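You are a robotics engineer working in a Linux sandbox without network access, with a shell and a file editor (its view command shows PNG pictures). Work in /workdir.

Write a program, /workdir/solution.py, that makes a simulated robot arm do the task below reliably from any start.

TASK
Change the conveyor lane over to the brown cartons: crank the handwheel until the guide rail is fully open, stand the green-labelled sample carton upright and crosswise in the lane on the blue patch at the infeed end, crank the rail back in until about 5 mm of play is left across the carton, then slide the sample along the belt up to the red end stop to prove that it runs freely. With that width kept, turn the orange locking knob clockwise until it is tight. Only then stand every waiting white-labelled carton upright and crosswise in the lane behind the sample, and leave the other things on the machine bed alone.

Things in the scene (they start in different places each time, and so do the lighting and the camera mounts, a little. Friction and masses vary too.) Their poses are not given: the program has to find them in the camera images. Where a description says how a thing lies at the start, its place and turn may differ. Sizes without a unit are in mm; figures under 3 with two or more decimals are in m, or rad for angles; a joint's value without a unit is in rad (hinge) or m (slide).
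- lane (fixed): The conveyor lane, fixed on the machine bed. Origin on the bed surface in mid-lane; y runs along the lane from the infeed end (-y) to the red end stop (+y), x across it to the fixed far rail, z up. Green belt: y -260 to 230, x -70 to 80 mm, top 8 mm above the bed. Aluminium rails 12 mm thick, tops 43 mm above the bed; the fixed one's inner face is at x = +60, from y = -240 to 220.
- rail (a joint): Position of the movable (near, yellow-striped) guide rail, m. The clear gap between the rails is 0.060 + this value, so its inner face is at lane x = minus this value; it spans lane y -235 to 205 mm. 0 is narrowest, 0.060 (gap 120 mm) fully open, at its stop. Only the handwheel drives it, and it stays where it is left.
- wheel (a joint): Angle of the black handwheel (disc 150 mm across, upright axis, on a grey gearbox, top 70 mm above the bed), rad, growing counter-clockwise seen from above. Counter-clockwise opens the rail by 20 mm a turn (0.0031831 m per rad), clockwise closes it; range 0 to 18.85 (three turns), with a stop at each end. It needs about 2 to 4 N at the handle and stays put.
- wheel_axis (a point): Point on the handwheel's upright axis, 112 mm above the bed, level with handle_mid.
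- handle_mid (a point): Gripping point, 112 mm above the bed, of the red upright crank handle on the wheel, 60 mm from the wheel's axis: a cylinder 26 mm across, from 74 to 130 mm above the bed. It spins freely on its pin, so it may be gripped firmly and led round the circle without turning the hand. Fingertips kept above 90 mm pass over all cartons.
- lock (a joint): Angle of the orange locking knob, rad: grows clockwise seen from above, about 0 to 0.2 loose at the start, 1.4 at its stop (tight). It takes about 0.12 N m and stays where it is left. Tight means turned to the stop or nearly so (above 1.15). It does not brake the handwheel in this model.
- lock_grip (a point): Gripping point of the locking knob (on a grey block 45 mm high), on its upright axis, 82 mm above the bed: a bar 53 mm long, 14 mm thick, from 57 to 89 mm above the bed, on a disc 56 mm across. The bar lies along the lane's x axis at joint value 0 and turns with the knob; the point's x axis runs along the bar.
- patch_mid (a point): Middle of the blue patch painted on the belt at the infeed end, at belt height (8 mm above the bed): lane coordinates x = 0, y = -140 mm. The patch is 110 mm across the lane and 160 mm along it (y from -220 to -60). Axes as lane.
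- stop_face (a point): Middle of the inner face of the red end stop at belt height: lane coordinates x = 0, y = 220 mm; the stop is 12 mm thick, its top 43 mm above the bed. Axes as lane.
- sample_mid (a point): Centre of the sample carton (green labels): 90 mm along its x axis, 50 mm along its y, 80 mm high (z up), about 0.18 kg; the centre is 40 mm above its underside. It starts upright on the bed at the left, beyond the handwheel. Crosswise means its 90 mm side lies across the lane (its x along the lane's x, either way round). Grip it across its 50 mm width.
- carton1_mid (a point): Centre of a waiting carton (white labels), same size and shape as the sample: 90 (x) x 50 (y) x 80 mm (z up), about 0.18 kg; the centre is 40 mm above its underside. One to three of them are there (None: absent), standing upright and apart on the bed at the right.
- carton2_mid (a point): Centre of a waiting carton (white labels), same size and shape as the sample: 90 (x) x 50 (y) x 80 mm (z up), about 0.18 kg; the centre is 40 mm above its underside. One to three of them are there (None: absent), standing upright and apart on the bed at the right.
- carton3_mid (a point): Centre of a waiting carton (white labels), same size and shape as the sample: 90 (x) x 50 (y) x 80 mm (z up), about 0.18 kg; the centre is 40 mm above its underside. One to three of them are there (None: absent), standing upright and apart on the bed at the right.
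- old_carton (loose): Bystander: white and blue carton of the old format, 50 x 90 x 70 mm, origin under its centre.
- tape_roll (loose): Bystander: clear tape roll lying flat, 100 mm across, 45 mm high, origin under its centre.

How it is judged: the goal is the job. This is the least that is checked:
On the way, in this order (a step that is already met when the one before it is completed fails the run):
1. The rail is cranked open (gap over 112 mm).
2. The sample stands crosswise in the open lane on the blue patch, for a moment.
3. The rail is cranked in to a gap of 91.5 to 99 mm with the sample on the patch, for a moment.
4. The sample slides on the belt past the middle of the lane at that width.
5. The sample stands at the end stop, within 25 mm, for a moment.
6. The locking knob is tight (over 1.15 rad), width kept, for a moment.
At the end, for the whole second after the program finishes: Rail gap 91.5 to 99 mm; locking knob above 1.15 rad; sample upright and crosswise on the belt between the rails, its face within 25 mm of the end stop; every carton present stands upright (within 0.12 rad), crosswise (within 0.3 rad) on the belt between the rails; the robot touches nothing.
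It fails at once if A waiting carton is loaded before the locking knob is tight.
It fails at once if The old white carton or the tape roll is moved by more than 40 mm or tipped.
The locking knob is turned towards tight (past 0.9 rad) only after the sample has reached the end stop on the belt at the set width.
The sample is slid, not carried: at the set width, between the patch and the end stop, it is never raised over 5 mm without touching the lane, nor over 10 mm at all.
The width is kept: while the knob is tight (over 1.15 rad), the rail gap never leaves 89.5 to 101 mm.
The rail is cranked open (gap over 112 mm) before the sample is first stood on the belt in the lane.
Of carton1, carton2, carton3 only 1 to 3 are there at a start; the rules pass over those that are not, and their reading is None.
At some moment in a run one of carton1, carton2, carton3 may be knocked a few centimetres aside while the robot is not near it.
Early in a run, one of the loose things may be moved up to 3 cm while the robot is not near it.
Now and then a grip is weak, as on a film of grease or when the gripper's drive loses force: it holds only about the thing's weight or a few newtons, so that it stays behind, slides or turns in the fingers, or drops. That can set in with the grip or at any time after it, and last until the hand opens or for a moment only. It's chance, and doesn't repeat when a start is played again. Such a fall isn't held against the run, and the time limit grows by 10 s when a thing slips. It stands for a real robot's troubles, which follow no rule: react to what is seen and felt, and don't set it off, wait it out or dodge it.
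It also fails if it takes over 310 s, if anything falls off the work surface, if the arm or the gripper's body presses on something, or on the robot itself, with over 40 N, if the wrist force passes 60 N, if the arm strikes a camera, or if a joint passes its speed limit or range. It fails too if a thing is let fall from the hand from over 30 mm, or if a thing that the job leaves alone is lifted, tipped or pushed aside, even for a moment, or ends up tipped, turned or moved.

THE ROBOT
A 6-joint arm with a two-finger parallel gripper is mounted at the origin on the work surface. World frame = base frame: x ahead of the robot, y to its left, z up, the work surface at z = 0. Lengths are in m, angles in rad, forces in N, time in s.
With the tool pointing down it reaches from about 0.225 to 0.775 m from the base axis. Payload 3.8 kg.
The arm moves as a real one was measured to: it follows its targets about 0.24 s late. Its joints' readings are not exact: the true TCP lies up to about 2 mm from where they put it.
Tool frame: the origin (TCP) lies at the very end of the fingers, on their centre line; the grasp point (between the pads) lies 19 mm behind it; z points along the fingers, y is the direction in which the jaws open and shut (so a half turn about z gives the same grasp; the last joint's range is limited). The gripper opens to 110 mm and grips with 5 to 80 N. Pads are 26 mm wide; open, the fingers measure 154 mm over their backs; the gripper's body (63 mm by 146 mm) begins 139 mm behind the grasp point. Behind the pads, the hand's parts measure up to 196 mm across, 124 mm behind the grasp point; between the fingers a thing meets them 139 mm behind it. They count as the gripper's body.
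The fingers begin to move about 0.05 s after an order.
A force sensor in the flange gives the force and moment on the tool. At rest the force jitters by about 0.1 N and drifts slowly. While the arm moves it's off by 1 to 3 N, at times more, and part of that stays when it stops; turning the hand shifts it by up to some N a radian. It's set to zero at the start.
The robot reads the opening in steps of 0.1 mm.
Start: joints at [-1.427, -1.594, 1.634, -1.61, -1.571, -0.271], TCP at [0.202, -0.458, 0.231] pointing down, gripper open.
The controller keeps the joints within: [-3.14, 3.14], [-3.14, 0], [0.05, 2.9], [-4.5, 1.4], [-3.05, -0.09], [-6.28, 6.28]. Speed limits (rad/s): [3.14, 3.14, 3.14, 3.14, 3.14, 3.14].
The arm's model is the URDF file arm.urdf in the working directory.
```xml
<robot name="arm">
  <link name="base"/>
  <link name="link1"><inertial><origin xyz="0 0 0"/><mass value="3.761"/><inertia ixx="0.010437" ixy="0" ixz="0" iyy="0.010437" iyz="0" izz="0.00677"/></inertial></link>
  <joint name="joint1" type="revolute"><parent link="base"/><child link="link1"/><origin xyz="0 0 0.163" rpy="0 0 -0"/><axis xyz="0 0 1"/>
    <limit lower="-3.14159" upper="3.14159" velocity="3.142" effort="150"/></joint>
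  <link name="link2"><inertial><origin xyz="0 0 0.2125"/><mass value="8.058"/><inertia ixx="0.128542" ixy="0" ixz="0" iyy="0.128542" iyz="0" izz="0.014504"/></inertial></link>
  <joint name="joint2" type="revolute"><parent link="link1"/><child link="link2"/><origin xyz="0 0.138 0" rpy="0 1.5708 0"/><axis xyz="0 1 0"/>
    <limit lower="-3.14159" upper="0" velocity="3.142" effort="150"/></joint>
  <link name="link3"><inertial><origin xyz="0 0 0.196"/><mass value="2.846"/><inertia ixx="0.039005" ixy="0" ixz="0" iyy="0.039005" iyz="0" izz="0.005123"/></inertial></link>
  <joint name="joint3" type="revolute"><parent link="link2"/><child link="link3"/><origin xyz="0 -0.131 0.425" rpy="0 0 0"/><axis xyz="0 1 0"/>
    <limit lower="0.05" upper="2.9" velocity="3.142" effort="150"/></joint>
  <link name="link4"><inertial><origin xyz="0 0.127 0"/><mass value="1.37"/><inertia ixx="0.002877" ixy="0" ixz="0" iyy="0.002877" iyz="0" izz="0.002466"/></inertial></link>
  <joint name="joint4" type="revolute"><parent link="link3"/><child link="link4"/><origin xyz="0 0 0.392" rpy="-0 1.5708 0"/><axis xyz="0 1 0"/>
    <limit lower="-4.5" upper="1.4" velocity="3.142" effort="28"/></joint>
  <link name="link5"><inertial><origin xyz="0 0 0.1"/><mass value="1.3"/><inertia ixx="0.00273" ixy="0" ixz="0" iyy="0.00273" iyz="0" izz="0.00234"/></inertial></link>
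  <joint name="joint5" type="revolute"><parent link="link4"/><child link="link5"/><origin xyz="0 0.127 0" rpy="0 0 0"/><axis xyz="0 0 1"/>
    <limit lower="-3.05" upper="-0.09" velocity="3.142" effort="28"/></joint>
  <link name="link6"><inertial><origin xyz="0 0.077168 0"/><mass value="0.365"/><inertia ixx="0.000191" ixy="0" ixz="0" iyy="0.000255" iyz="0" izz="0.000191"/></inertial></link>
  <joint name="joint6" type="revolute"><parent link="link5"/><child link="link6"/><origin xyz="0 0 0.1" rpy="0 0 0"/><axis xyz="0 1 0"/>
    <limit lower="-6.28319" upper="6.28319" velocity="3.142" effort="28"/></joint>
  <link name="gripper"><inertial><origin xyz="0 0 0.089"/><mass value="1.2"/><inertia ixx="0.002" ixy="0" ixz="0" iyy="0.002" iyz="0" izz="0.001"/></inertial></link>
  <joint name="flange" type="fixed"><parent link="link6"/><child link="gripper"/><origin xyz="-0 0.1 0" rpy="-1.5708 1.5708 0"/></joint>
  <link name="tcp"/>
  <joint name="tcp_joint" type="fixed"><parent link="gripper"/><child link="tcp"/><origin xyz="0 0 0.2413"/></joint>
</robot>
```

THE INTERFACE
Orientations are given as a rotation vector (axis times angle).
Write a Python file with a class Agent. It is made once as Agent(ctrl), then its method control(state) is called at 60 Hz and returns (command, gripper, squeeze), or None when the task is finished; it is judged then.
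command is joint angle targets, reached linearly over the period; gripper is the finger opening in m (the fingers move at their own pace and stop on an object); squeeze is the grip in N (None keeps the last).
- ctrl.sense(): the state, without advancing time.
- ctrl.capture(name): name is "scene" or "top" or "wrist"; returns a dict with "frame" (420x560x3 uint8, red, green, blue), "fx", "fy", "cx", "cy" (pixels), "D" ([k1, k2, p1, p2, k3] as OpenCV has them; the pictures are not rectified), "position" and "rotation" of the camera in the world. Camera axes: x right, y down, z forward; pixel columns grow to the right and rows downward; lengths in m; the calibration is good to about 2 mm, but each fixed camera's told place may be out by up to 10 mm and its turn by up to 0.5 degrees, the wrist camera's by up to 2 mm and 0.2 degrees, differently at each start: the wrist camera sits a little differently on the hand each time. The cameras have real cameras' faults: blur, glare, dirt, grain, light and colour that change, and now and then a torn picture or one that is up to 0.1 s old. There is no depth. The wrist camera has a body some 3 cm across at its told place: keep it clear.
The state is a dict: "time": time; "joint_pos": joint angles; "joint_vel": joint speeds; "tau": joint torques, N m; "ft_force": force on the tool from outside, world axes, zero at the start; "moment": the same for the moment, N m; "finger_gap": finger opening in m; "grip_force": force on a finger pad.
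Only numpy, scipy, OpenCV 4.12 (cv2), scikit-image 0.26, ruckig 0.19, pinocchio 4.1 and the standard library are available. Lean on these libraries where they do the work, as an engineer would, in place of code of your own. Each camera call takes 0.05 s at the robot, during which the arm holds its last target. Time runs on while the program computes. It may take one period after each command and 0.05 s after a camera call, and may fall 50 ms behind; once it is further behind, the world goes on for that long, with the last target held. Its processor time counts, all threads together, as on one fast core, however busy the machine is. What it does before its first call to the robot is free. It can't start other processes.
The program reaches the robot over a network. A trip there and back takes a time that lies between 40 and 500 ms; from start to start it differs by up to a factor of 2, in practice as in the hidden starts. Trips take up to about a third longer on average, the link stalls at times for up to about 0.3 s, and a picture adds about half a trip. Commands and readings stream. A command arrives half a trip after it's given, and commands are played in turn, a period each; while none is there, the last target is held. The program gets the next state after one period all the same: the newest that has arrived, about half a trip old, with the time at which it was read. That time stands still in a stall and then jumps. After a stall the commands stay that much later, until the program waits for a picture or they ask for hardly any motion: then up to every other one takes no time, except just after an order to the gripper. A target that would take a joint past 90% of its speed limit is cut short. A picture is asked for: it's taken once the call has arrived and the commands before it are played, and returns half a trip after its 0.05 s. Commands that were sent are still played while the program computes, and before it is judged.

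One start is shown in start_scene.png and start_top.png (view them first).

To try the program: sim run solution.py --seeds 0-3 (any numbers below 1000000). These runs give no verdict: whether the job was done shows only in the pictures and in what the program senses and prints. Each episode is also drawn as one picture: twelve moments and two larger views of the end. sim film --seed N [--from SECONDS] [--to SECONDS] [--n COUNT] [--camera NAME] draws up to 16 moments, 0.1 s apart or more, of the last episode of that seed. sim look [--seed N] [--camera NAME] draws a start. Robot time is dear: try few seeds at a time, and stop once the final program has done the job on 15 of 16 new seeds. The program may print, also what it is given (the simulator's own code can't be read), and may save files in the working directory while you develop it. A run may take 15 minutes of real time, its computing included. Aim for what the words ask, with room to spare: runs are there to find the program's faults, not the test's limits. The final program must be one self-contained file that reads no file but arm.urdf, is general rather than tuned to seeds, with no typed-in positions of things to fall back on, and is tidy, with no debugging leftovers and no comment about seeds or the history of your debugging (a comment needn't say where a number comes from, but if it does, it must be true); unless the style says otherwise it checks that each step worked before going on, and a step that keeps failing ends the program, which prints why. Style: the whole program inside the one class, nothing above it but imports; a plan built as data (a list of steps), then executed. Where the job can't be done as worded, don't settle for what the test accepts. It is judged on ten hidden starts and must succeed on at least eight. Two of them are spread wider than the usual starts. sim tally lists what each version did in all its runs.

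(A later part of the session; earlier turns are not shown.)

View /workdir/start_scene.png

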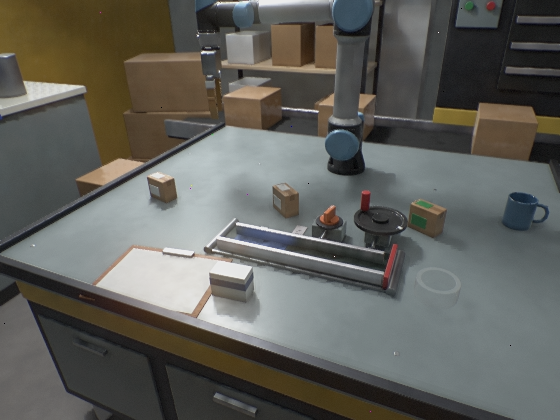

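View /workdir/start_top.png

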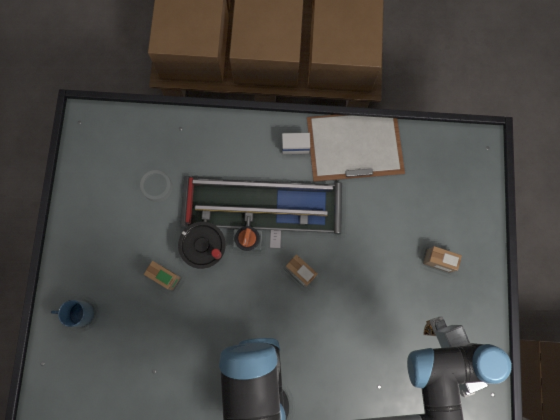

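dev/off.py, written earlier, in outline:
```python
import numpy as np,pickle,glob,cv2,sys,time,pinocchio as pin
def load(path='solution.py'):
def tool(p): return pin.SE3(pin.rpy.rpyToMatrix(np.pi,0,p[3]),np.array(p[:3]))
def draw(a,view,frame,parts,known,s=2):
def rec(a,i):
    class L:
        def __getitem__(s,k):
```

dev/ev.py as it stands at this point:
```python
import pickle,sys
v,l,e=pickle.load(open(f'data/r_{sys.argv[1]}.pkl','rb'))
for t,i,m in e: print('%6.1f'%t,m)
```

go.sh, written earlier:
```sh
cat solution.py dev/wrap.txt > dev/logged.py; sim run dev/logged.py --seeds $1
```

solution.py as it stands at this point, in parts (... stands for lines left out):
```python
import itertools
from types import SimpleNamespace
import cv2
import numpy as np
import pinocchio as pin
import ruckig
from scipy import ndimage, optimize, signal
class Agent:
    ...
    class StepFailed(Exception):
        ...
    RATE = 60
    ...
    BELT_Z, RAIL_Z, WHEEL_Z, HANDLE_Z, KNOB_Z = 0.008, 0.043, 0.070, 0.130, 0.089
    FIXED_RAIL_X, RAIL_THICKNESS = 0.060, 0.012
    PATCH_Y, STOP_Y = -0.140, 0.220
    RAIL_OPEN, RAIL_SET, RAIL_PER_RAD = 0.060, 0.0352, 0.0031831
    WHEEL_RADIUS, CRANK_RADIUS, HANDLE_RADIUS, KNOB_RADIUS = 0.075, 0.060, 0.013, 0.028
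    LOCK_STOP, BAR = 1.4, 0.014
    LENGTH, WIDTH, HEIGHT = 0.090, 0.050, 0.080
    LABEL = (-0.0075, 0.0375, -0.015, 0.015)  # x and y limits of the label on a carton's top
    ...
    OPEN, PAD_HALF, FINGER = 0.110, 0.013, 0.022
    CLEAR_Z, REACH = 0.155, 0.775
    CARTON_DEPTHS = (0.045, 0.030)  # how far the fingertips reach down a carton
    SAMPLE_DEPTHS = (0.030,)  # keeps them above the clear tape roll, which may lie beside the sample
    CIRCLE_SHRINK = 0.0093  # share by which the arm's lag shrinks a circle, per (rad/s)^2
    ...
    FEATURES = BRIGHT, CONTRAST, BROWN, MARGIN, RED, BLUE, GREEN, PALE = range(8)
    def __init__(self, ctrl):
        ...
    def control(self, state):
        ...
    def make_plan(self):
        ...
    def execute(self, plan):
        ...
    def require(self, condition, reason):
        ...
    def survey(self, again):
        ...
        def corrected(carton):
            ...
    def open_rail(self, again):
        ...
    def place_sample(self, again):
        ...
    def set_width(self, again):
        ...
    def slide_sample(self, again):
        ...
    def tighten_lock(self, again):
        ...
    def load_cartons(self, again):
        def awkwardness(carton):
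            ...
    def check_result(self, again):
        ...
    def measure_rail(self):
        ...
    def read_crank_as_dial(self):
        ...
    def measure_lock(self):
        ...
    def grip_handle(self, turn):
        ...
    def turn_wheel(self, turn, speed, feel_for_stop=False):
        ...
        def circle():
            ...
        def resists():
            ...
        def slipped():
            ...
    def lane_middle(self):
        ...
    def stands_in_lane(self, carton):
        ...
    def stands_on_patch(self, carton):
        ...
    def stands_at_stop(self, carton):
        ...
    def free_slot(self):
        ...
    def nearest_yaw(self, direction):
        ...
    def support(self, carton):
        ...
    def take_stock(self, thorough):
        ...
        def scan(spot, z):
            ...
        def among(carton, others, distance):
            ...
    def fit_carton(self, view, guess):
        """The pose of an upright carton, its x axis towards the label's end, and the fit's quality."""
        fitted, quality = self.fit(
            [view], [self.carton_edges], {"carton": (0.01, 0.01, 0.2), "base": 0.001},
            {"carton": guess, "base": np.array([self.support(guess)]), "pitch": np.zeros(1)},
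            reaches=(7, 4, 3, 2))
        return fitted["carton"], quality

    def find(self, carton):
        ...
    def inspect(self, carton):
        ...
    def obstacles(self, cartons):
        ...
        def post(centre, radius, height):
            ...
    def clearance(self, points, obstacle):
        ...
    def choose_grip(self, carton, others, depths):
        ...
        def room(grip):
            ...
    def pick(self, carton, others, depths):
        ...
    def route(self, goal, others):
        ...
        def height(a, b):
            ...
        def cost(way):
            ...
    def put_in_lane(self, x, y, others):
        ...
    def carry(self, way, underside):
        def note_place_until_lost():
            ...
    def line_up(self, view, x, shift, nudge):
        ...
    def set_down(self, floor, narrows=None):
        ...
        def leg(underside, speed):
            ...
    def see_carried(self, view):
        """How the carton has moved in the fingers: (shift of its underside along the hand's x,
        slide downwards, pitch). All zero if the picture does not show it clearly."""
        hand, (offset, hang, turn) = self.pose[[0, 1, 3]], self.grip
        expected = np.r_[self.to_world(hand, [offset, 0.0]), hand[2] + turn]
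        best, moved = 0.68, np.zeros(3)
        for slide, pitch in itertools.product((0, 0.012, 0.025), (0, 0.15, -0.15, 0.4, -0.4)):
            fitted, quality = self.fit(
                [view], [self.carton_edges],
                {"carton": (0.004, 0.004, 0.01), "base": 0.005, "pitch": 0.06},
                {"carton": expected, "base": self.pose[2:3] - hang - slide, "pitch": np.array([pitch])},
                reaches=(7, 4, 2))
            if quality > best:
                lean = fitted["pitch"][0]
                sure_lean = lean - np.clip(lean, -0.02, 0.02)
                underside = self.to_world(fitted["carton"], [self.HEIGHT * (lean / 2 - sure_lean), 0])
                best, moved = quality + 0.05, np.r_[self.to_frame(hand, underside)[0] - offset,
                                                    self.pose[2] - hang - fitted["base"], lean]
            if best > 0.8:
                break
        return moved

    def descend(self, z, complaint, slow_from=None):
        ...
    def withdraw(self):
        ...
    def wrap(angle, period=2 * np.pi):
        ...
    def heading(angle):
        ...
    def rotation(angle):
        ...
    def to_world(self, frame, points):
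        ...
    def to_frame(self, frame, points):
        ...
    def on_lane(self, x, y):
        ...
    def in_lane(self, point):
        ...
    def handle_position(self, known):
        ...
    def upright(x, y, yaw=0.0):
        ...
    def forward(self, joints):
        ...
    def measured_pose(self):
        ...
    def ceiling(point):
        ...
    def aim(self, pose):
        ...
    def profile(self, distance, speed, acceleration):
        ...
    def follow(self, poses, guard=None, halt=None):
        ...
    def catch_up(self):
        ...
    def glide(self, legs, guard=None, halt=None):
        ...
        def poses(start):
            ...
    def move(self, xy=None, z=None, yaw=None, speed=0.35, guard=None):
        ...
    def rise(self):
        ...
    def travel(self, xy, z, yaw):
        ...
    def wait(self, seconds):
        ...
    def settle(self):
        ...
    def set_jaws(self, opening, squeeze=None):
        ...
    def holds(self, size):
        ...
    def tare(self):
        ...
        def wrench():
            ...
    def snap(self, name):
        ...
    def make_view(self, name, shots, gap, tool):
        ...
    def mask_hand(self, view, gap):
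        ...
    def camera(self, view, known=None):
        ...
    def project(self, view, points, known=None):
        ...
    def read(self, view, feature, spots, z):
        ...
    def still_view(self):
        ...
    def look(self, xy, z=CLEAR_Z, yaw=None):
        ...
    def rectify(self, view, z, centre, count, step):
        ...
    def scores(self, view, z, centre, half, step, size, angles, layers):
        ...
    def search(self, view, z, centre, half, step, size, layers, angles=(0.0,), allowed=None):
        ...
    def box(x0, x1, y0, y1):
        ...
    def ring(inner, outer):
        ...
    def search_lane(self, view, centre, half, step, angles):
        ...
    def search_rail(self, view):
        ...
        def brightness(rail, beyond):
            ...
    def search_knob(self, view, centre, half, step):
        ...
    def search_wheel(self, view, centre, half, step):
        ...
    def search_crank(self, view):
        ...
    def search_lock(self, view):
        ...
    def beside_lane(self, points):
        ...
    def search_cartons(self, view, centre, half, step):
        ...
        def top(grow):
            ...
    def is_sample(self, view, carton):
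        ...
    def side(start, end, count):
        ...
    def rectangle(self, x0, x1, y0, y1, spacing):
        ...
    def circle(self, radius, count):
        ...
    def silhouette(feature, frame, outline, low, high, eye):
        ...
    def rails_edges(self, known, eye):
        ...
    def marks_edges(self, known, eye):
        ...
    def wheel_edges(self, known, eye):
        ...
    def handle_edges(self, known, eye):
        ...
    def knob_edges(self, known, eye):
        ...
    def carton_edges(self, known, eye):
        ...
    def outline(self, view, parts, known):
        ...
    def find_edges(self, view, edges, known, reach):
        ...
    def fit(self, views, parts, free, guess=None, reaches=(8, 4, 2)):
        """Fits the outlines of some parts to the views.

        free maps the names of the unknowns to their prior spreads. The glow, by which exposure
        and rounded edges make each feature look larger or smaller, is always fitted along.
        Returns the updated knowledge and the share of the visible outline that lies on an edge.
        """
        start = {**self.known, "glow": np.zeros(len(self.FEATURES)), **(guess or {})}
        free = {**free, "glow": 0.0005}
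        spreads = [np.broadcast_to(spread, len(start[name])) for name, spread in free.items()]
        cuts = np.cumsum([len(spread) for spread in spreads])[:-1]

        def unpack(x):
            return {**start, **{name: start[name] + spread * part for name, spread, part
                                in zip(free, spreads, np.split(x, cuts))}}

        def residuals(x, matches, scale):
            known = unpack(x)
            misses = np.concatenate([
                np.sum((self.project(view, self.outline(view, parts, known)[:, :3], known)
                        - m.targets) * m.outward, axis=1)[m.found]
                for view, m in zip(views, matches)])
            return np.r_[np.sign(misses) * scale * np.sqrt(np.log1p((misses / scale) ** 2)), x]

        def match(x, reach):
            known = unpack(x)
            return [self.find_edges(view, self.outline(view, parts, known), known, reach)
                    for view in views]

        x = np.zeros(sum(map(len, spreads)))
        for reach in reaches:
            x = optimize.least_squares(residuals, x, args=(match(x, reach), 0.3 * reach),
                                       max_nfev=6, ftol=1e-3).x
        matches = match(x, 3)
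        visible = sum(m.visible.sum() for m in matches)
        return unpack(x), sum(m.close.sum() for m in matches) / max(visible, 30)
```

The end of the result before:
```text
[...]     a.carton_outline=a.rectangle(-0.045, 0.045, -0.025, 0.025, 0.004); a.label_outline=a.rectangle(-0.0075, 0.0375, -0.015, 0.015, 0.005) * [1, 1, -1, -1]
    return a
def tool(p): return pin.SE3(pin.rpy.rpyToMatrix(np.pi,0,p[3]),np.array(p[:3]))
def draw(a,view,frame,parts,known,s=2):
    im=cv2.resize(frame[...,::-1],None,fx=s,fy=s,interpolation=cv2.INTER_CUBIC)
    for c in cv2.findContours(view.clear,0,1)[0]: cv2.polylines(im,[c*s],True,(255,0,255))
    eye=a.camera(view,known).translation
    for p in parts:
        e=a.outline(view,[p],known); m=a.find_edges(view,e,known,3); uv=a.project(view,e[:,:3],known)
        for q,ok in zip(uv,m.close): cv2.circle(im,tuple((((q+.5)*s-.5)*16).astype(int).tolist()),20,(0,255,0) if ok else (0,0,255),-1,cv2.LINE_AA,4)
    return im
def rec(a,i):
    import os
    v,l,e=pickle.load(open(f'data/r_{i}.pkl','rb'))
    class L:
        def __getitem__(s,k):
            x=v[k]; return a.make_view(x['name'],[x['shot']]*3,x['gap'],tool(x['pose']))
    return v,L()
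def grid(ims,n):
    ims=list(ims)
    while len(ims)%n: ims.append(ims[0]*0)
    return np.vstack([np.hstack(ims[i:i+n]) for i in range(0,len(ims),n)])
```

```bash
cd /workdir && cat > dev/t11.py <<'E'
from off import *
f=sorted(glob.glob('data/p1*'))[2]
a=load(); sh,log=pickle.load(open(f,'rb')); top=a.make_view('top',[sh[0]]*3,0,None); a.known['lane']=a.search_lane(top,(.5,0),.3,.005,np.arange(-.7,.71,.035))
ims=[]
for i in (6,8,10):
    w=a.make_view('wrist',[sh[i]]*3,.11,tool(sh[i]['pose'])); b=a.on_lane(-.14,.06)
    k=a.search_knob(w,b,.25,.002); im=sh[i]['frame'][...,::-1].copy(); p=a.project(w,np.r_[k,.06][None])[0]; cv2.circle(im,tuple(p.astype(int).tolist()),8,(0,255,0),2); ims.append(im)
    print(sh[i]['pose'], a.in_lane(w.told.translation))
cv2.imwrite('m.png',np.hstack(ims))
E
python dev/t11.py
```

View /workdir/m.png

```text
[0.52   0.03   0.28   3.1416] [-0.0165 -0.0083]
[0.52   0.16   0.16   3.1416] [-0.0119  0.1216]
[0.42   0.16   0.17   3.1416] [-0.1118  0.1252]
```

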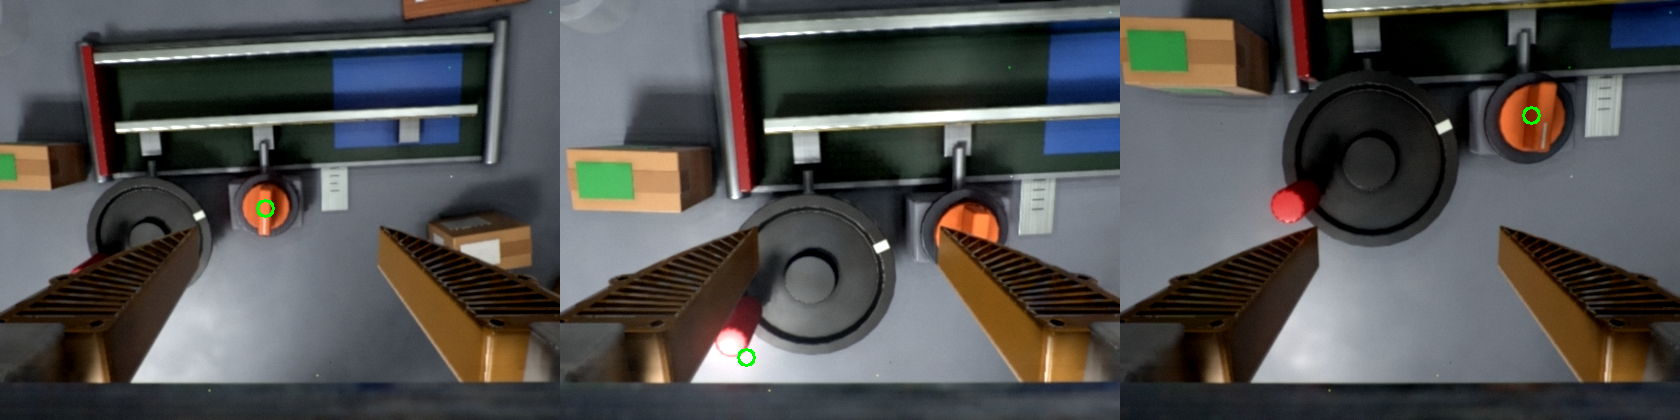

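```bash
cd /workdir && cat > dev/t12.py <<'E'
from off import *
src=open('solution.py').read()
vars_={'base':src,
 'g1':src.replace('free = {**free, "glow": 0.0005}','free = {**free, "glow": 0.001}'),
 'pre':src.replace('"glow": np.zeros(len(self.FEATURES))','"glow": np.array([0,0,.0007,-.0006,0,0,0,0])'),
 'soft':src.replace('0.3 * reach','0.6 * reach'),
 'r':src.replace('reaches=(7, 4, 2)','reaches=(9, 7, 5, 3, 2)').replace('reaches=(7, 4, 3, 2)','reaches=(9, 7, 5, 3, 2)')}
for n,s in vars_.items():
    open('dev/tmp.py','w').write(s); print(n)
    for r in ('8fd166','13ed3c','702b10'):
        a=load('dev/tmp.py'); v,V=rec(a,r); out=[]; Q=[]
        f0=a.fit
        def f(*x,**k):
            r=f0(*x,**k); Q.append(r[1]); return r
        a.fit=f
        for i,x in enumerate(v):
            if x['gap']<.06:
                Q.clear(); a.known=dict(x['known']); a.pose=x['pose']; a.grip=x['hang'].copy(); m=a.see_carried(V[i])*1e3; out.append('%d:%.1f/%.0f q%.2f'%(i,m[0],m[2],max(Q)))
        print(' ',r,*out,sep=' | ')
E
python dev/t12.py
```

```bash
cd /workdir && bash dev/go.sh 22,30,31,32 2>&1 | tail -40
```

```text
base
  | 8fd166 | 12:-0.6/5 q0.95 | 13:0.5/1 q0.90 | 30:-1.8/-15 q0.80 | 31:-3.2/-27 q0.89 | 32:-2.0/-3 q0.88 | 38:-2.4/11 q0.97 | 39:-1.2/-2 q0.94 | 43:-1.9/9 q0.77 | 44:-1.6/4 q0.84
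  | 13ed3c | 9:0.0/0 q0.60 | 10:0.5/-4 q0.86 | 24:1.2/-16 q0.72 | 25:0.5/-11 q0.69 | 37:-0.8/-2 q0.89 | 38:0.1/-4 q0.76
  | 702b10 | 9:0.3/-19 q0.79 | 10:1.1/-9 q0.98 | 22:0.4/-5 q0.75 | 23:0.2/-22 q0.72 | 27:-1.1/-3 q0.78 | 28:-0.8/6 q0.90 | 32:-0.0/6 q0.88 | 33:-0.0/12 q0.93
g1
  | 8fd166 | 12:-0.9/3 q0.95 | 13:0.9/3 q0.90 | 30:-1.7/-16 q0.79 | 31:-3.3/-27 q0.89 | 32:-1.8/-2 q0.89 | 38:-2.6/10 q0.97 | 39:-1.0/-0 q0.94 | 43:-1.8/10 q0.78 | 44:-0.9/2 q0.89
  | 13ed3c | 9:0.0/0 q0.60 | 10:0.5/-4 q0.86 | 24:2.4/-19 q0.79 | 25:0.7/-26 q0.70 | 37:-0.7/-2 q0.89 | 38:-0.5/-11 q0.78
  | 702b10 | 9:-0.2/-21 q0.79 | 10:1.1/-9 q0.98 | 22:0.2/-6 q0.75 | 23:-2.7/-46 q0.75 | 27:-2.0/-9 q0.82 | 28:-1.1/5 q0.90 | 32:-0.3/4 q0.88 | 33:-0.5/10 q0.95
pre
  | 8fd166 | 12:0.4/10 q0.89 | 13:1.7/8 q0.92 | 30:-1.1/-11 q0.88 | 31:-2.7/-25 q0.89 | 32:-1.6/-1 q0.91 | 38:-1.4/16 q0.95 | 39:0.1/5 q0.90 | 43:-1.4/11 q0.78 | 44:-0.8/2 q0.89
  | 13ed3c | 9:0.0/0 q0.60 | 10:1.0/-2 q0.86 | 24:1.9/-16 q0.72 | 25:0.0/0 q0.68 | 37:-0.1/1 q0.93 | 38:2.1/-30 q0.75
  | 702b10 | 9:0.9/-18 q0.77 | 10:1.6/-8 q0.98 | 22:0.9/-4 q0.74 | 23:1.2/-12 q0.72 | 27:0.4/6 q0.76 | 28:0.2/12 q0.90 | 32:1.0/11 q0.86 | 33:1.2/18 q0.95
soft
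  | 8fd166 | 12:-0.6/2 q0.94 | 13:0.6/2 q0.87 | 30:-1.9/-14 q0.88 | 31:-3.3/-27 q0.93 | 32:-1.9/-2 q0.91 | 38:-2.5/10 q0.97 | 39:-1.0/0 q0.94 | 43:-1.7/8 q0.79 | 44:-1.2/2 q0.89
  | 13ed3c | 9:0.0/0 q0.62 | 10:0.6/-4 q0.86 | 24:1.7/-20 q0.74 | 25:1.1/-22 q0.74 | 37:-0.9/-2 q0.91 | 38:-0.1/-8 q0.78
  | 702b10 | 9:-0.1/-20 q0.81 | 10:1.1/-9 q0.98 | 22:0.3/-5 q0.76 | 23:-2.5/-45 q0.75 | 27:-1.4/-2 q0.78 | 28:-0.9/6 q0.90 | 32:-0.1/3 q0.93 | 33:-0.1/12 q0.93
r
  | 8fd166 | 12:-0.6/4 q0.95 | 13:0.5/1 q0.90 | 30:-1.9/-15 q0.80 | 31:4.7/86 q0.79 | 32:-1.7/-2 q0.89 | 38:-2.4/11 q0.97 | 39:-1.2/-1 q0.94 | 43:-2.0/9 q0.78 | 44:-1.6/4 q0.84
  | 13ed3c | 9:0.0/0 q0.60 | 10:0.6/-4 q0.86 | 24:0.7/-14 q0.72 | 25:1.1/-25 q0.71 | 37:4.0/63 q0.89 | 38:0.2/-5 q0.76
  | 702b10 | 9:0.3/-19 q0.79 | 10:1.1/-9 q0.98 | 22:0.4/-5 q0.75 | 23:-2.1/-43 q0.73 | 27:-1.1/-3 q0.78 | 28:-0.8/6 q0.90 | 32:-0.0/6 q0.88 | 33:-0.1/11 q0.95
```

```text
seed 22: ran (197.82 s, 6.47 s of it while the program computed)
  peaks (forces smoothed over 0.04 s; joint_speed as a share of its limit): {'wrist_N': 16.03, 'joint_speed': 0.74}
  printed:
    id 37a934
    Changeover done, 3 carton(s) loaded behind the sample.
seed 30: ran (174.15 s, 5.38 s of it while the program computed)
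  peaks (forces smoothed over 0.04 s; joint_speed as a share of its limit): {'wrist_N': 24.47, 'joint_speed': 0.72}
  printed:
    id 847994
    Changeover done, 2 carton(s) loaded behind the sample.
seed 31: ran (195.7 s, 5.59 s of it while the program computed)
  peaks (forces smoothed over 0.04 s; joint_speed as a share of its limit): {'wrist_N': 21.9, 'joint_speed': 0.72}
  printed:
    id 3a2e4e
    51 s: stand the sample on the blue patch, try 1: the carton slipped out of the fingers
    160 s: load the waiting cartons, try 1: the carton slipped out of the fingers
    Changeover done, 2 carton(s) loaded behind the sample.
seed 32: ran (173.14 s, 5.47 s of it while the program computed)
  peaks (forces smoothed over 0.04 s; joint_speed as a share of its limit): {'wrist_N': 14.87, 'joint_speed': 0.71}
  printed:
    id b5b904
    Changeover done, 2 carton(s) loaded behind the sample.
seed 22 drawn, picture: /workdir/pics/film_24_22.png
seed 30 drawn, picture: /workdir/pics/film_24_30.png
seed 31 drawn, picture: /workdir/pics/film_24_31.png
seed 32 drawn, picture: /workdir/pics/film_24_32.png
4 run
```

View /workdir/pics/film_24_22.png

View /workdir/pics/film_24_31.png

```bash
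cd /workdir && python dev/ev.py 3a2e4e | cut -c1-220; for i in 37a934 847994 b5b904; do python dev/ev.py $i | grep -E "carried|lock |route|FAIL|rail=" | cut -c1-200; echo; done
```

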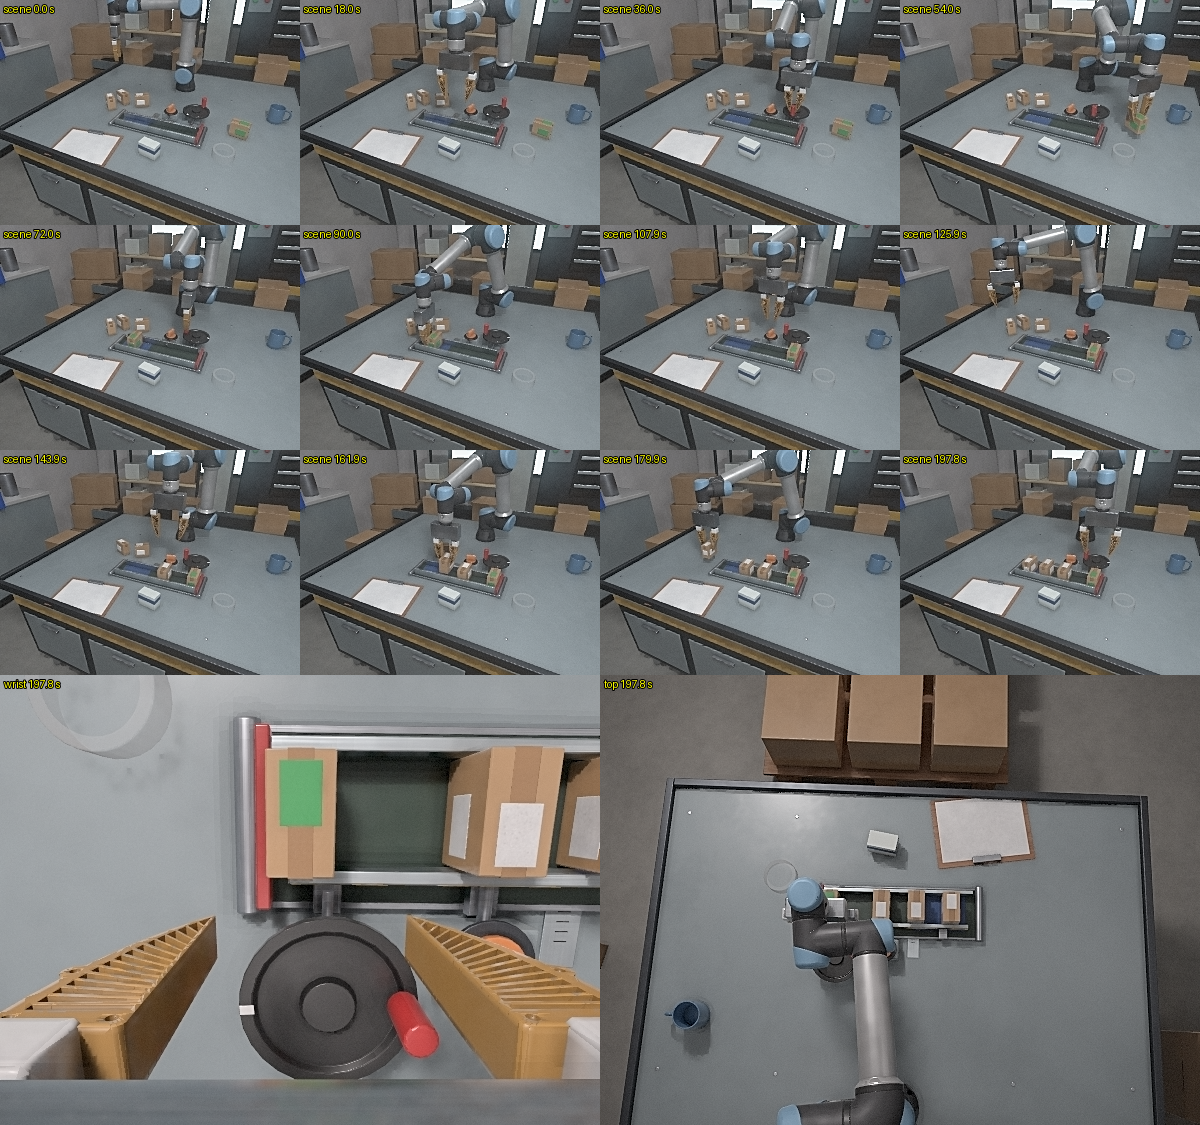

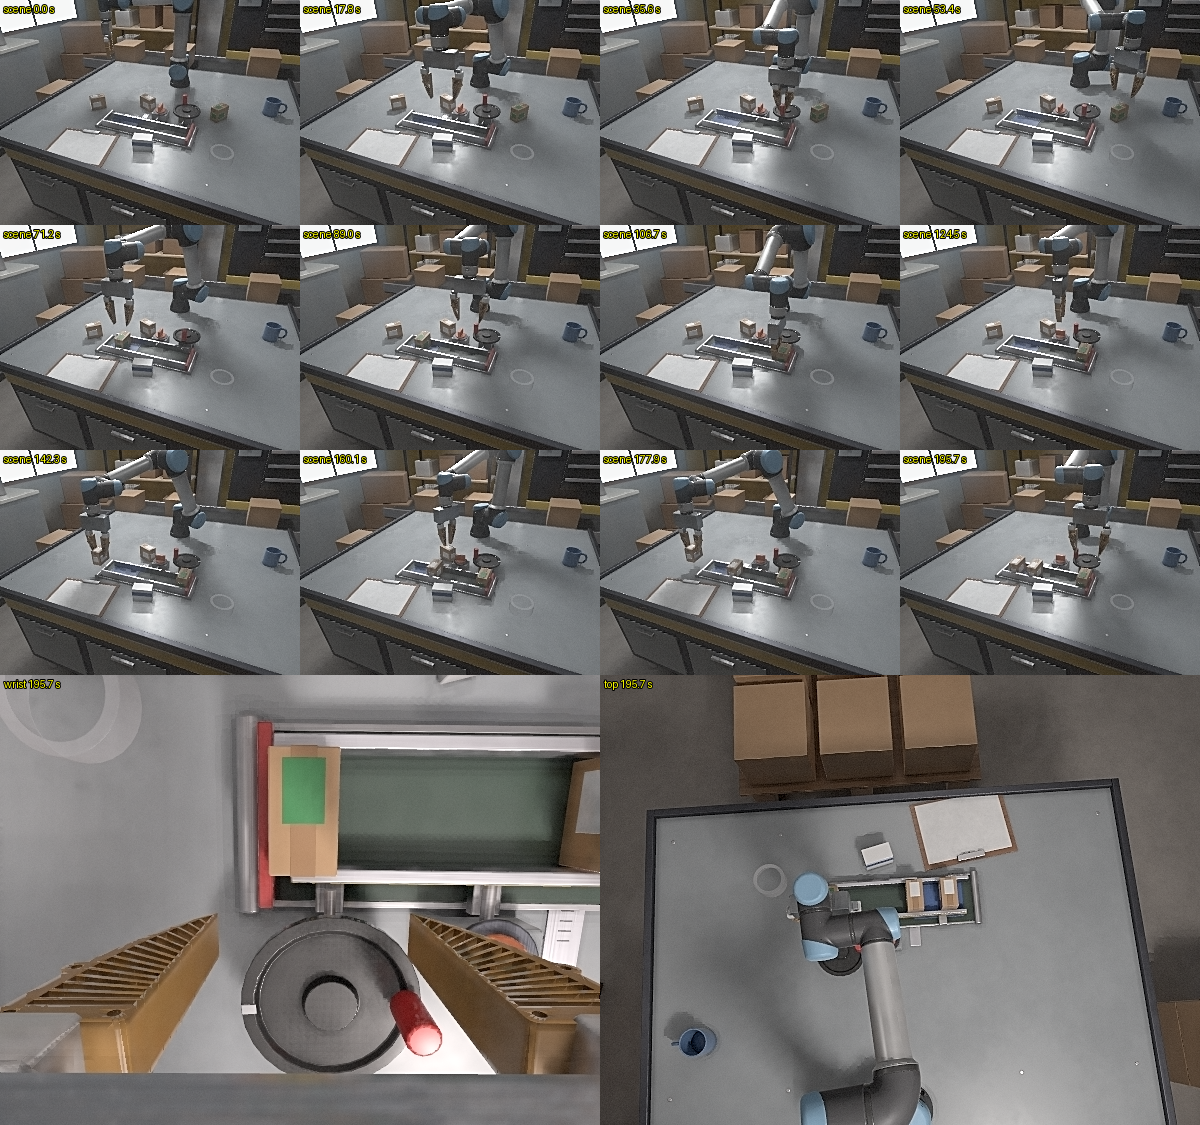

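```text
   0.0 STEP find the machine
   0.0 fit [0] q=0.84 carton=[ 0.4338 -0.0847  1.1293] base=[-0.] glow [ 0.   0.  -0.1  0.   0.   0.   0.   0. ]
   0.0 fit [0] q=1.00 carton=[ 0.5297 -0.3812  5.5118] base=[-0.] glow [ 0.  -0.  -0.3  0.   0.   0.   0.   0. ]
   0.0 fit [0] q=0.81 carton=[0.406  0.3353 5.705 ] base=[-0.] glow [0.  0.  0.1 0.4 0.  0.  0.  0. ]
   5.9 fit [2] q=0.92 lane=[ 0.6198 -0.0087 -0.0125] rail=[0.0117] glow [ 0.   0.   0.  -0.   0.4  0.6  0.  -0.3]
  16.5 fit [1, 2, 4, 5, 6] q=0.86 lane=[ 0.6181 -0.0055 -0.0031] rail=[0.011] wheel=[0.4747 0.1651] knob=[0.5043 0.025 ] crank=[-2.7099] mount=[-0.0012  0.0015  0.0028  0.0012 -0.0005 -0.0096] glow [ 0.  -0.9 -0.5  0.  -
  16.5 STEP crank the rail fully open
  40.6 fit [7] q=0.81 wheel=[0.4747 0.1653] crank=[0.0012] glow [-0.  -0.8  0.   0.  -1.   0.   0.   0. ]
  42.8 fit [8] q=0.99 lane=[ 0.6183 -0.0053 -0.0039] rail=[0.0594] glow [ 0.   0.   0.   0.   0.   0.   0.  -0.6]
  42.8 STEP stand the sample on the blue patch
  45.7 fit [9] q=0.97 carton=[0.392  0.3313 5.706 ] base=[0.] glow [-0.  -0.  -0.3  0.3  0.   0.   0.   0. ]
  45.7 grip ((0.05, 0, 0.068), 0.004)
  50.1 route ([array([0.6281, 0.3195, 3.1385]), array([ 0.6267, -0.1455,  3.1385])], 0.059)
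  51.4 FAIL the carton slipped out of the fingers
  52.9 STEP stand the sample on the blue patch
  54.4 fit [10] q=1.00 carton=[0.392  0.3312 5.7125] base=[-0.] glow [-0.  -0.  -0.3  0.3  0.   0.   0.   0. ]
  54.4 grip ((0.05, 0, 0.068), 0.004)
  58.7 route ([array([0.6281, 0.3195, 3.1385]), array([ 0.6267, -0.1455,  3.1385])], 0.059)
  60.1 fit [11] q=0.79 carton=[0.3913 0.3312 5.7143] base=[0.0561] pitch=[-0.0081] glow [-0.  -0.  -0.2 -0.1  0.   0.   0.   0. ]
  60.1 carried [ 0.8858  2.9398 -8.1051]
  65.4 fit [12] q=0.84 carton=[ 0.6269 -0.1457  6.2831] base=[0.058] pitch=[-0.0153] glow [ 0.   0.  -0.1  0.2  0.   0.   0.   0. ]
  65.4 carried [  0.3954   1.0203 -15.3439]
  65.4 fit [12] q=0.82 lane=[ 0.619  -0.0053 -0.0034] glow [ 0.   0.   0.   0.   0.   0.   0.  -0.4]
  72.4 fit [13] q=0.99 carton=[ 0.627  -0.1459 -0.0053] base=[0.008] glow [0.  0.  0.1 0.3 0.  0.  0.  0. ]
  72.4 STEP crank the rail in to 5 mm of play
  87.5 fit [14] q=0.81 wheel=[0.4748 0.1653] crank=[-1.5085] glow [-0.  -0.7  0.   0.  -0.9  0.   0.   0. ]
  89.7 fit [15] q=0.94 lane=[ 0.6183 -0.0054 -0.0038] rail=[0.035] glow [ 0.   0.   0.   0.   0.   0.   0.  -0.6]
  89.7 STEP slide the sample to the end stop
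  91.9 fit [16] q=1.00 carton=[ 0.628  -0.1459 -0.0026] base=[0.0081] glow [ 0.  -0.   0.3  0.3  0.   0.   0.   0. ]
 111.3 fit [17] q=0.98 carton=[0.6294 0.1902 0.    ] base=[0.0081] glow [-0.  -0.   0.2  0.3  0.   0.   0.   0. ]
 111.3 STEP tighten the locking knob
 113.6 fit [18] q=0.90 knob=[0.5039 0.0249] glow [ 0.   0.  -0.4  0.   0.   0.   0.   0. ]
 113.6 lock 18 -1.1102230246251565e-16
 125.6 fit [19] q=0.88 knob=[0.5043 0.0252] glow [-0.   0.  -0.4  0.   0.   0.   0.   0. ]
 125.6 lock 19 1.3999999999999992
 125.6 STEP load the waiting cartons
 128.3 fit [20] q=0.88 carton=[ 0.4197 -0.0888  1.1216] base=[0.0001] glow [ 0.   0.  -0.   0.3  0.   0.   0.   0. ]
 128.3 fit [20] q=0.83 carton=[0.6289 0.1892 0.0126] base=[0.0076] glow [-0.  -0.  -0.9  0.3  0.   0.   0.   0. ]
 128.3 fit [20] q=0.92 carton=[ 0.558  -0.3849  5.5142] base=[0.] glow [-0.  -0.  -0.1 -0.1  0.   0.   0.   0. ]
 131.2 fit [21] q=0.77 carton=[ 0.5591 -0.3822  5.4862] base=[0.0001] glow [ 0.  -0.  -0.3 -0.1  0.   0.   0.   0. ]
 131.2 fit [21] q=0.99 carton=[ 0.418  -0.0885  1.1161] base=[-0.0001] glow [-0.  -0.  -0.8 -0.1  0.   0.   0.   0. ]
 131.2 grip ((0.035, 0, 0.068), 0.004)
 131.2 grip ((0.035, 0, 0.068), 0.004)
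 133.8 fit [22] q=1.00 carton=[ 0.5598 -0.3825  5.4961] base=[0.] glow [-0.   0.  -0.1 -0.1  0.   0.   0.   0. ]
 133.8 grip ((0.035, 0, 0.068), 0.004)
 138.6 route ([array([ 0.6295, -0.3305,  3.1385]), array([ 0.6303, -0.0705,  3.1385])], 0.059)
 139.9 fit [23] q=0.80 carton=[ 0.5595 -0.3827  5.4982] base=[0.057] pitch=[-0.0109] glow [ 0.   0.  -0.2 -0.2  0.   0.   0.   0. ]
 139.9 carried [  0.5454   2.0129 -10.8517]
 143.8 fit [24] q=0.91 carton=[ 0.6309 -0.0707  6.2833] base=[0.059] pitch=[-0.0107] glow [ 0.  -0.  -0.2 -0.   0.   0.   0.   0. ]
 143.8 carried [ -0.1394  -0.0076 -10.7094]
 143.8 fit [24] q=0.86 lane=[ 0.6191 -0.0053 -0.004 ] glow [ 0.   0.   0.   0.   0.   0.   0.  -0.5]
 150.9 fit [25] q=0.99 carton=[ 0.63  -0.071 -0.004] base=[0.0083] glow [-0.   0.   0.4 -0.1  0.   0.   0.   0. ]
 150.9 fit [25] q=0.90 carton=[ 0.4195 -0.0888  1.1263] base=[0.] glow [ 0.  -0.  -0.4  0.3  0.   0.   0.   0. ]
 150.9 grip ((0.035, 0, 0.068), 0.004)
 153.7 fit [26] q=1.00 carton=[ 0.4193 -0.0888  1.1234] base=[-0.0001] glow [-0.   0.  -0.2 -0.1  0.   0.   0.   0. ]
 153.7 grip ((0.035, 0, 0.068), 0.004)
 158.4 route ([array([ 0.4671, -0.345 ,  3.1385]), array([ 0.6295, -0.3305,  3.1385]), array([ 0.63  , -0.1755,  3.1385])], 0.059)
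 159.7 FAIL the carton slipped out of the fingers
 161.2 STEP load the waiting cartons
 163.2 fit [27] q=1.00 carton=[ 0.6298 -0.071  -0.0053] base=[0.0082] glow [-0.   0.   0.5 -0.1  0.   0.   0.   0. ]
 163.2 fit [27] q=0.89 carton=[ 0.4197 -0.0888  1.1296] base=[0.0001] glow [ 0.  -0.  -0.   0.3  0.   0.   0.   0. ]
 163.2 fit [27] q=0.80 carton=[0.6288 0.1893 0.014 ] base=[0.0076] glow [-0.  -0.  -0.9  0.2  0.   0.   0.   0. ]
 165.9 fit [28] q=1.00 carton=[ 0.4181 -0.0886  1.1221] base=[-0.0001] glow [-0.   0.  -0.8 -0.1  0.   0.   0.   0. ]
 165.9 grip ((0.035, 0, 0.068), 0.004)
 168.4 fit [29] q=0.98 carton=[ 0.4194 -0.0888  1.1291] base=[-0.0001] glow [ 0.   0.  -0.2  0.   0.   0.   0.   0. ]
 168.4 grip ((0.035, 0, 0.068), 0.004)
 173.1 route ([array([ 0.4671, -0.345 ,  3.1385]), array([ 0.6295, -0.3305,  3.1385]), array([ 0.63  , -0.1755,  3.1385])], 0.059)
 174.5 fit [30] q=0.80 carton=[ 0.4197 -0.0886  1.1329] base=[0.057] pitch=[-0.0092] glow [-0.   0.  -0.3 -0.2  0.   0.   0.   0. ]
 174.5 carried [ 0.0868  1.9827 -9.1779]
 179.6 fit [31] q=0.84 carton=[ 0.6308 -0.1757  0.0012] base=[0.0582] pitch=[-0.0123] glow [ 0.   0.  -0.2  0.   0.   0.   0.   0. ]
 179.6 carried [ -0.3428   0.7597 -12.3352]
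 179.6 fit [31] q=0.76 lane=[ 0.6192 -0.0053 -0.0033] glow [ 0.   0.   0.   0.   0.   0.   0.  -0.4]
 187.2 fit [32] q=0.78 carton=[ 0.6301 -0.1759  0.0004] base=[0.0081] glow [ 0.   0.   0.1 -0.1  0.   0.   0.   0. ]
 187.2 fit [32] q=0.98 carton=[ 0.6298 -0.0711 -0.004 ] base=[0.0081] glow [-0.  -0.   0.5 -0.2  0.   0.   0.   0. ]
 187.2 fit [32] q=0.72 carton=[0.6289 0.1891 0.0133] base=[0.0077] glow [-0.  -0.  -0.7  0.3  0.   0.   0.   0. ]
 189.9 fit [33] q=0.32 carton=[ 0.5887 -0.1921 -0.0032] base=[0.008] glow [-0.  -0.   0.1  0.1  0.   0.   0.   0. ]
 189.9 fit [33] q=0.33 carton=[ 0.5086 -0.0815  4.7226] base=[0.] glow [ 0.  0.  0. -0.  0.  0.  0.  0.]
 189.9 STEP check the result
 193.7 fit [34] q=1.00 carton=[ 0.6295  0.1902 -0.0005] base=[0.0082] glow [ 0.  -0.   0.2  0.3  0.   0.   0.   0. ]
   5.9 fit [2] q=0.93 lane=[0.5733 0.0182 0.0123] rail=[0.0084] glow [-0.  -0.  -0.   0.  -0.1  0.4  0.  -0.5]
  16.0 fit [1, 2, 4, 5, 6] q=0.88 lane=[0.5727 0.0189 0.0185] rail=[0.008] wheel=[0.425  0.1862] knob=[0.4576 0.0468] crank=[2.6299] mount=[-0.0001  0.0001  0.0014  0.0003  0.0007 -0.0057] glow [ 0.  
  42.7 fit [8] q=1.00 lane=[0.5729 0.019  0.0181] rail=[0.0594] glow [ 0.   0.   0.   0.   0.   0.   0.  -0.8]
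  51.2 route ([array([0.5757, 0.344 , 3.1601]), array([ 0.5843, -0.1209,  3.1601])], 0.059)
  52.5 carried [  0.0087   1.7256 -17.4943]
  58.0 carried [ 0.3801  2.5456 -6.7079]
  82.5 fit [15] q=0.92 lane=[0.5729 0.019  0.0176] rail=[0.0348] glow [ 0.   0.   0.   0.   0.   0.   0.  -0.7]
 106.3 lock 18 0.17999999999999977
 118.0 lock 19 1.3799999999999992
 130.7 route ([array([ 0.5911, -0.3058,  3.1601]), array([0.5844, 0.0591, 3.1601])], 0.059)
 132.1 carried [-0.2104  0.5213  4.1961]
 136.5 carried [0.0338 1.134  4.6329]
 154.3 route ([array([ 0.579 , -0.321 ,  3.1601]), array([ 0.5911, -0.3058,  3.1601]), array([ 0.5863, -0.0459,  3.1601])], 0.059)
 155.7 carried [0.401  1.8986 4.8311]
 160.3 carried [0.6622 2.1033 3.9174]
 174.9 route ([array([ 0.429 , -0.3238,  3.1601]), array([ 0.5911, -0.3058,  3.1601]), array([ 0.5882, -0.1508,  3.1601])], 0.059)
 176.3 carried [0. 0. 0.]
 181.7 carried [ -2.7521  -1.2324 -43.9991]

   5.9 fit [2] q=0.97 lane=[0.6133 0.0347 0.0047] rail=[0.0127] glow [-0.   0.  -0.   0.  -0.4  0.4  0.  -0.7]
  15.8 fit [1, 2, 4, 5, 6] q=0.88 lane=[0.6128 0.0339 0.0122] rail=[0.0123] wheel=[0.4668 0.2029] knob=[0.4979 0.0624] crank=[-2.2262] mount=[-0.0004 -0.0005  0.0008 -0.0016  0.0038 -0.0063] glow [-0.
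  41.7 fit [8] q=0.97 lane=[0.6132 0.034  0.0117] rail=[0.0592] glow [ 0.   0.   0.   0.   0.   0.   0.  -0.8]
  48.8 route ([array([0.6178, 0.359 , 3.1538]), array([ 0.6235, -0.1059,  3.1538])], 0.059)
  50.1 carried [  0.7274   2.1269 -22.149 ]
  55.3 carried [ 1.2183  2.8209 -5.2782]
  80.0 fit [14] q=0.94 lane=[0.6132 0.0341 0.0115] rail=[0.0348] glow [ 0.   0.   0.   0.   0.   0.   0.  -0.8]
 103.7 lock 17 0.1999999999999998
 115.4 lock 18 1.4199999999999993
 128.0 route ([array([ 0.467 , -0.3079,  3.1538]), array([ 0.6292, -0.2909,  3.1538]), array([ 0.626 , -0.0309,  3.1538])], 0.059)
 129.4 carried [ 0.3351  0.598  -9.2532]
 135.9 carried [ 0.6772  1.8358 -3.3192]
 153.3 route ([array([ 0.6292, -0.2909,  3.1538]), array([ 0.6273, -0.1359,  3.1538])], 0.059)
 154.7 carried [ 0.3965  1.6001 12.7221]
 158.7 carried [-0.7864 -0.1986 -1.015 ]

   5.9 fit [2] q=0.92 lane=[ 0.6347 -0.0046 -0.0303] rail=[0.0117] glow [ 0.  -0.  -0.  -0.   0.3  0.6  0.  -0.4]
  15.8 fit [1, 2, 4, 5, 6] q=0.86 lane=[ 0.6337 -0.0044 -0.0204] rail=[0.011] wheel=[0.4931 0.169 ] knob=[0.52   0.0279] crank=[-2.6862] mount=[-0.0005  0.0009  0.003   0.0018  0.004  -0.0089] glow [-
  42.0 fit [8] q=0.99 lane=[ 0.634  -0.0043 -0.0205] rail=[0.0593] glow [ 0.   0.   0.   0.   0.   0.   0.  -0.7]
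  48.9 route ([array([0.6485, 0.2754, 3.1212]), array([ 0.6399, -0.1445,  3.1212])], 0.059)
  50.2 carried [-0.1839  0.9219  2.0908]
  55.5 carried [0.0115 0.7524 0.5839]
  79.3 fit [14] q=0.91 lane=[ 0.6339 -0.0042 -0.0211] rail=[0.0348] glow [ 0.   0.   0.   0.   0.   0.   0.  -0.6]
 102.8 lock 17 0.17999999999999977
 114.3 lock 18 1.3599999999999992
 129.8 route ([array([ 0.6395, -0.3295,  3.1212]), array([ 0.6448, -0.0696,  3.1212])], 0.059)
 131.1 carried [0.3906 1.2495 8.2233]
 135.7 carried [ 0.0021 -0.1479 -4.7882]
 151.8 route ([array([ 0.4768, -0.3412,  3.0067]), array([ 0.6395, -0.3295,  3.1212]), array([ 0.6427, -0.1746,  3.1212])], 0.059)
 153.2 carried [ -0.0777   1.3979 -11.9261]
 157.7 carried [-0.0985  1.3816 -9.8432]
```

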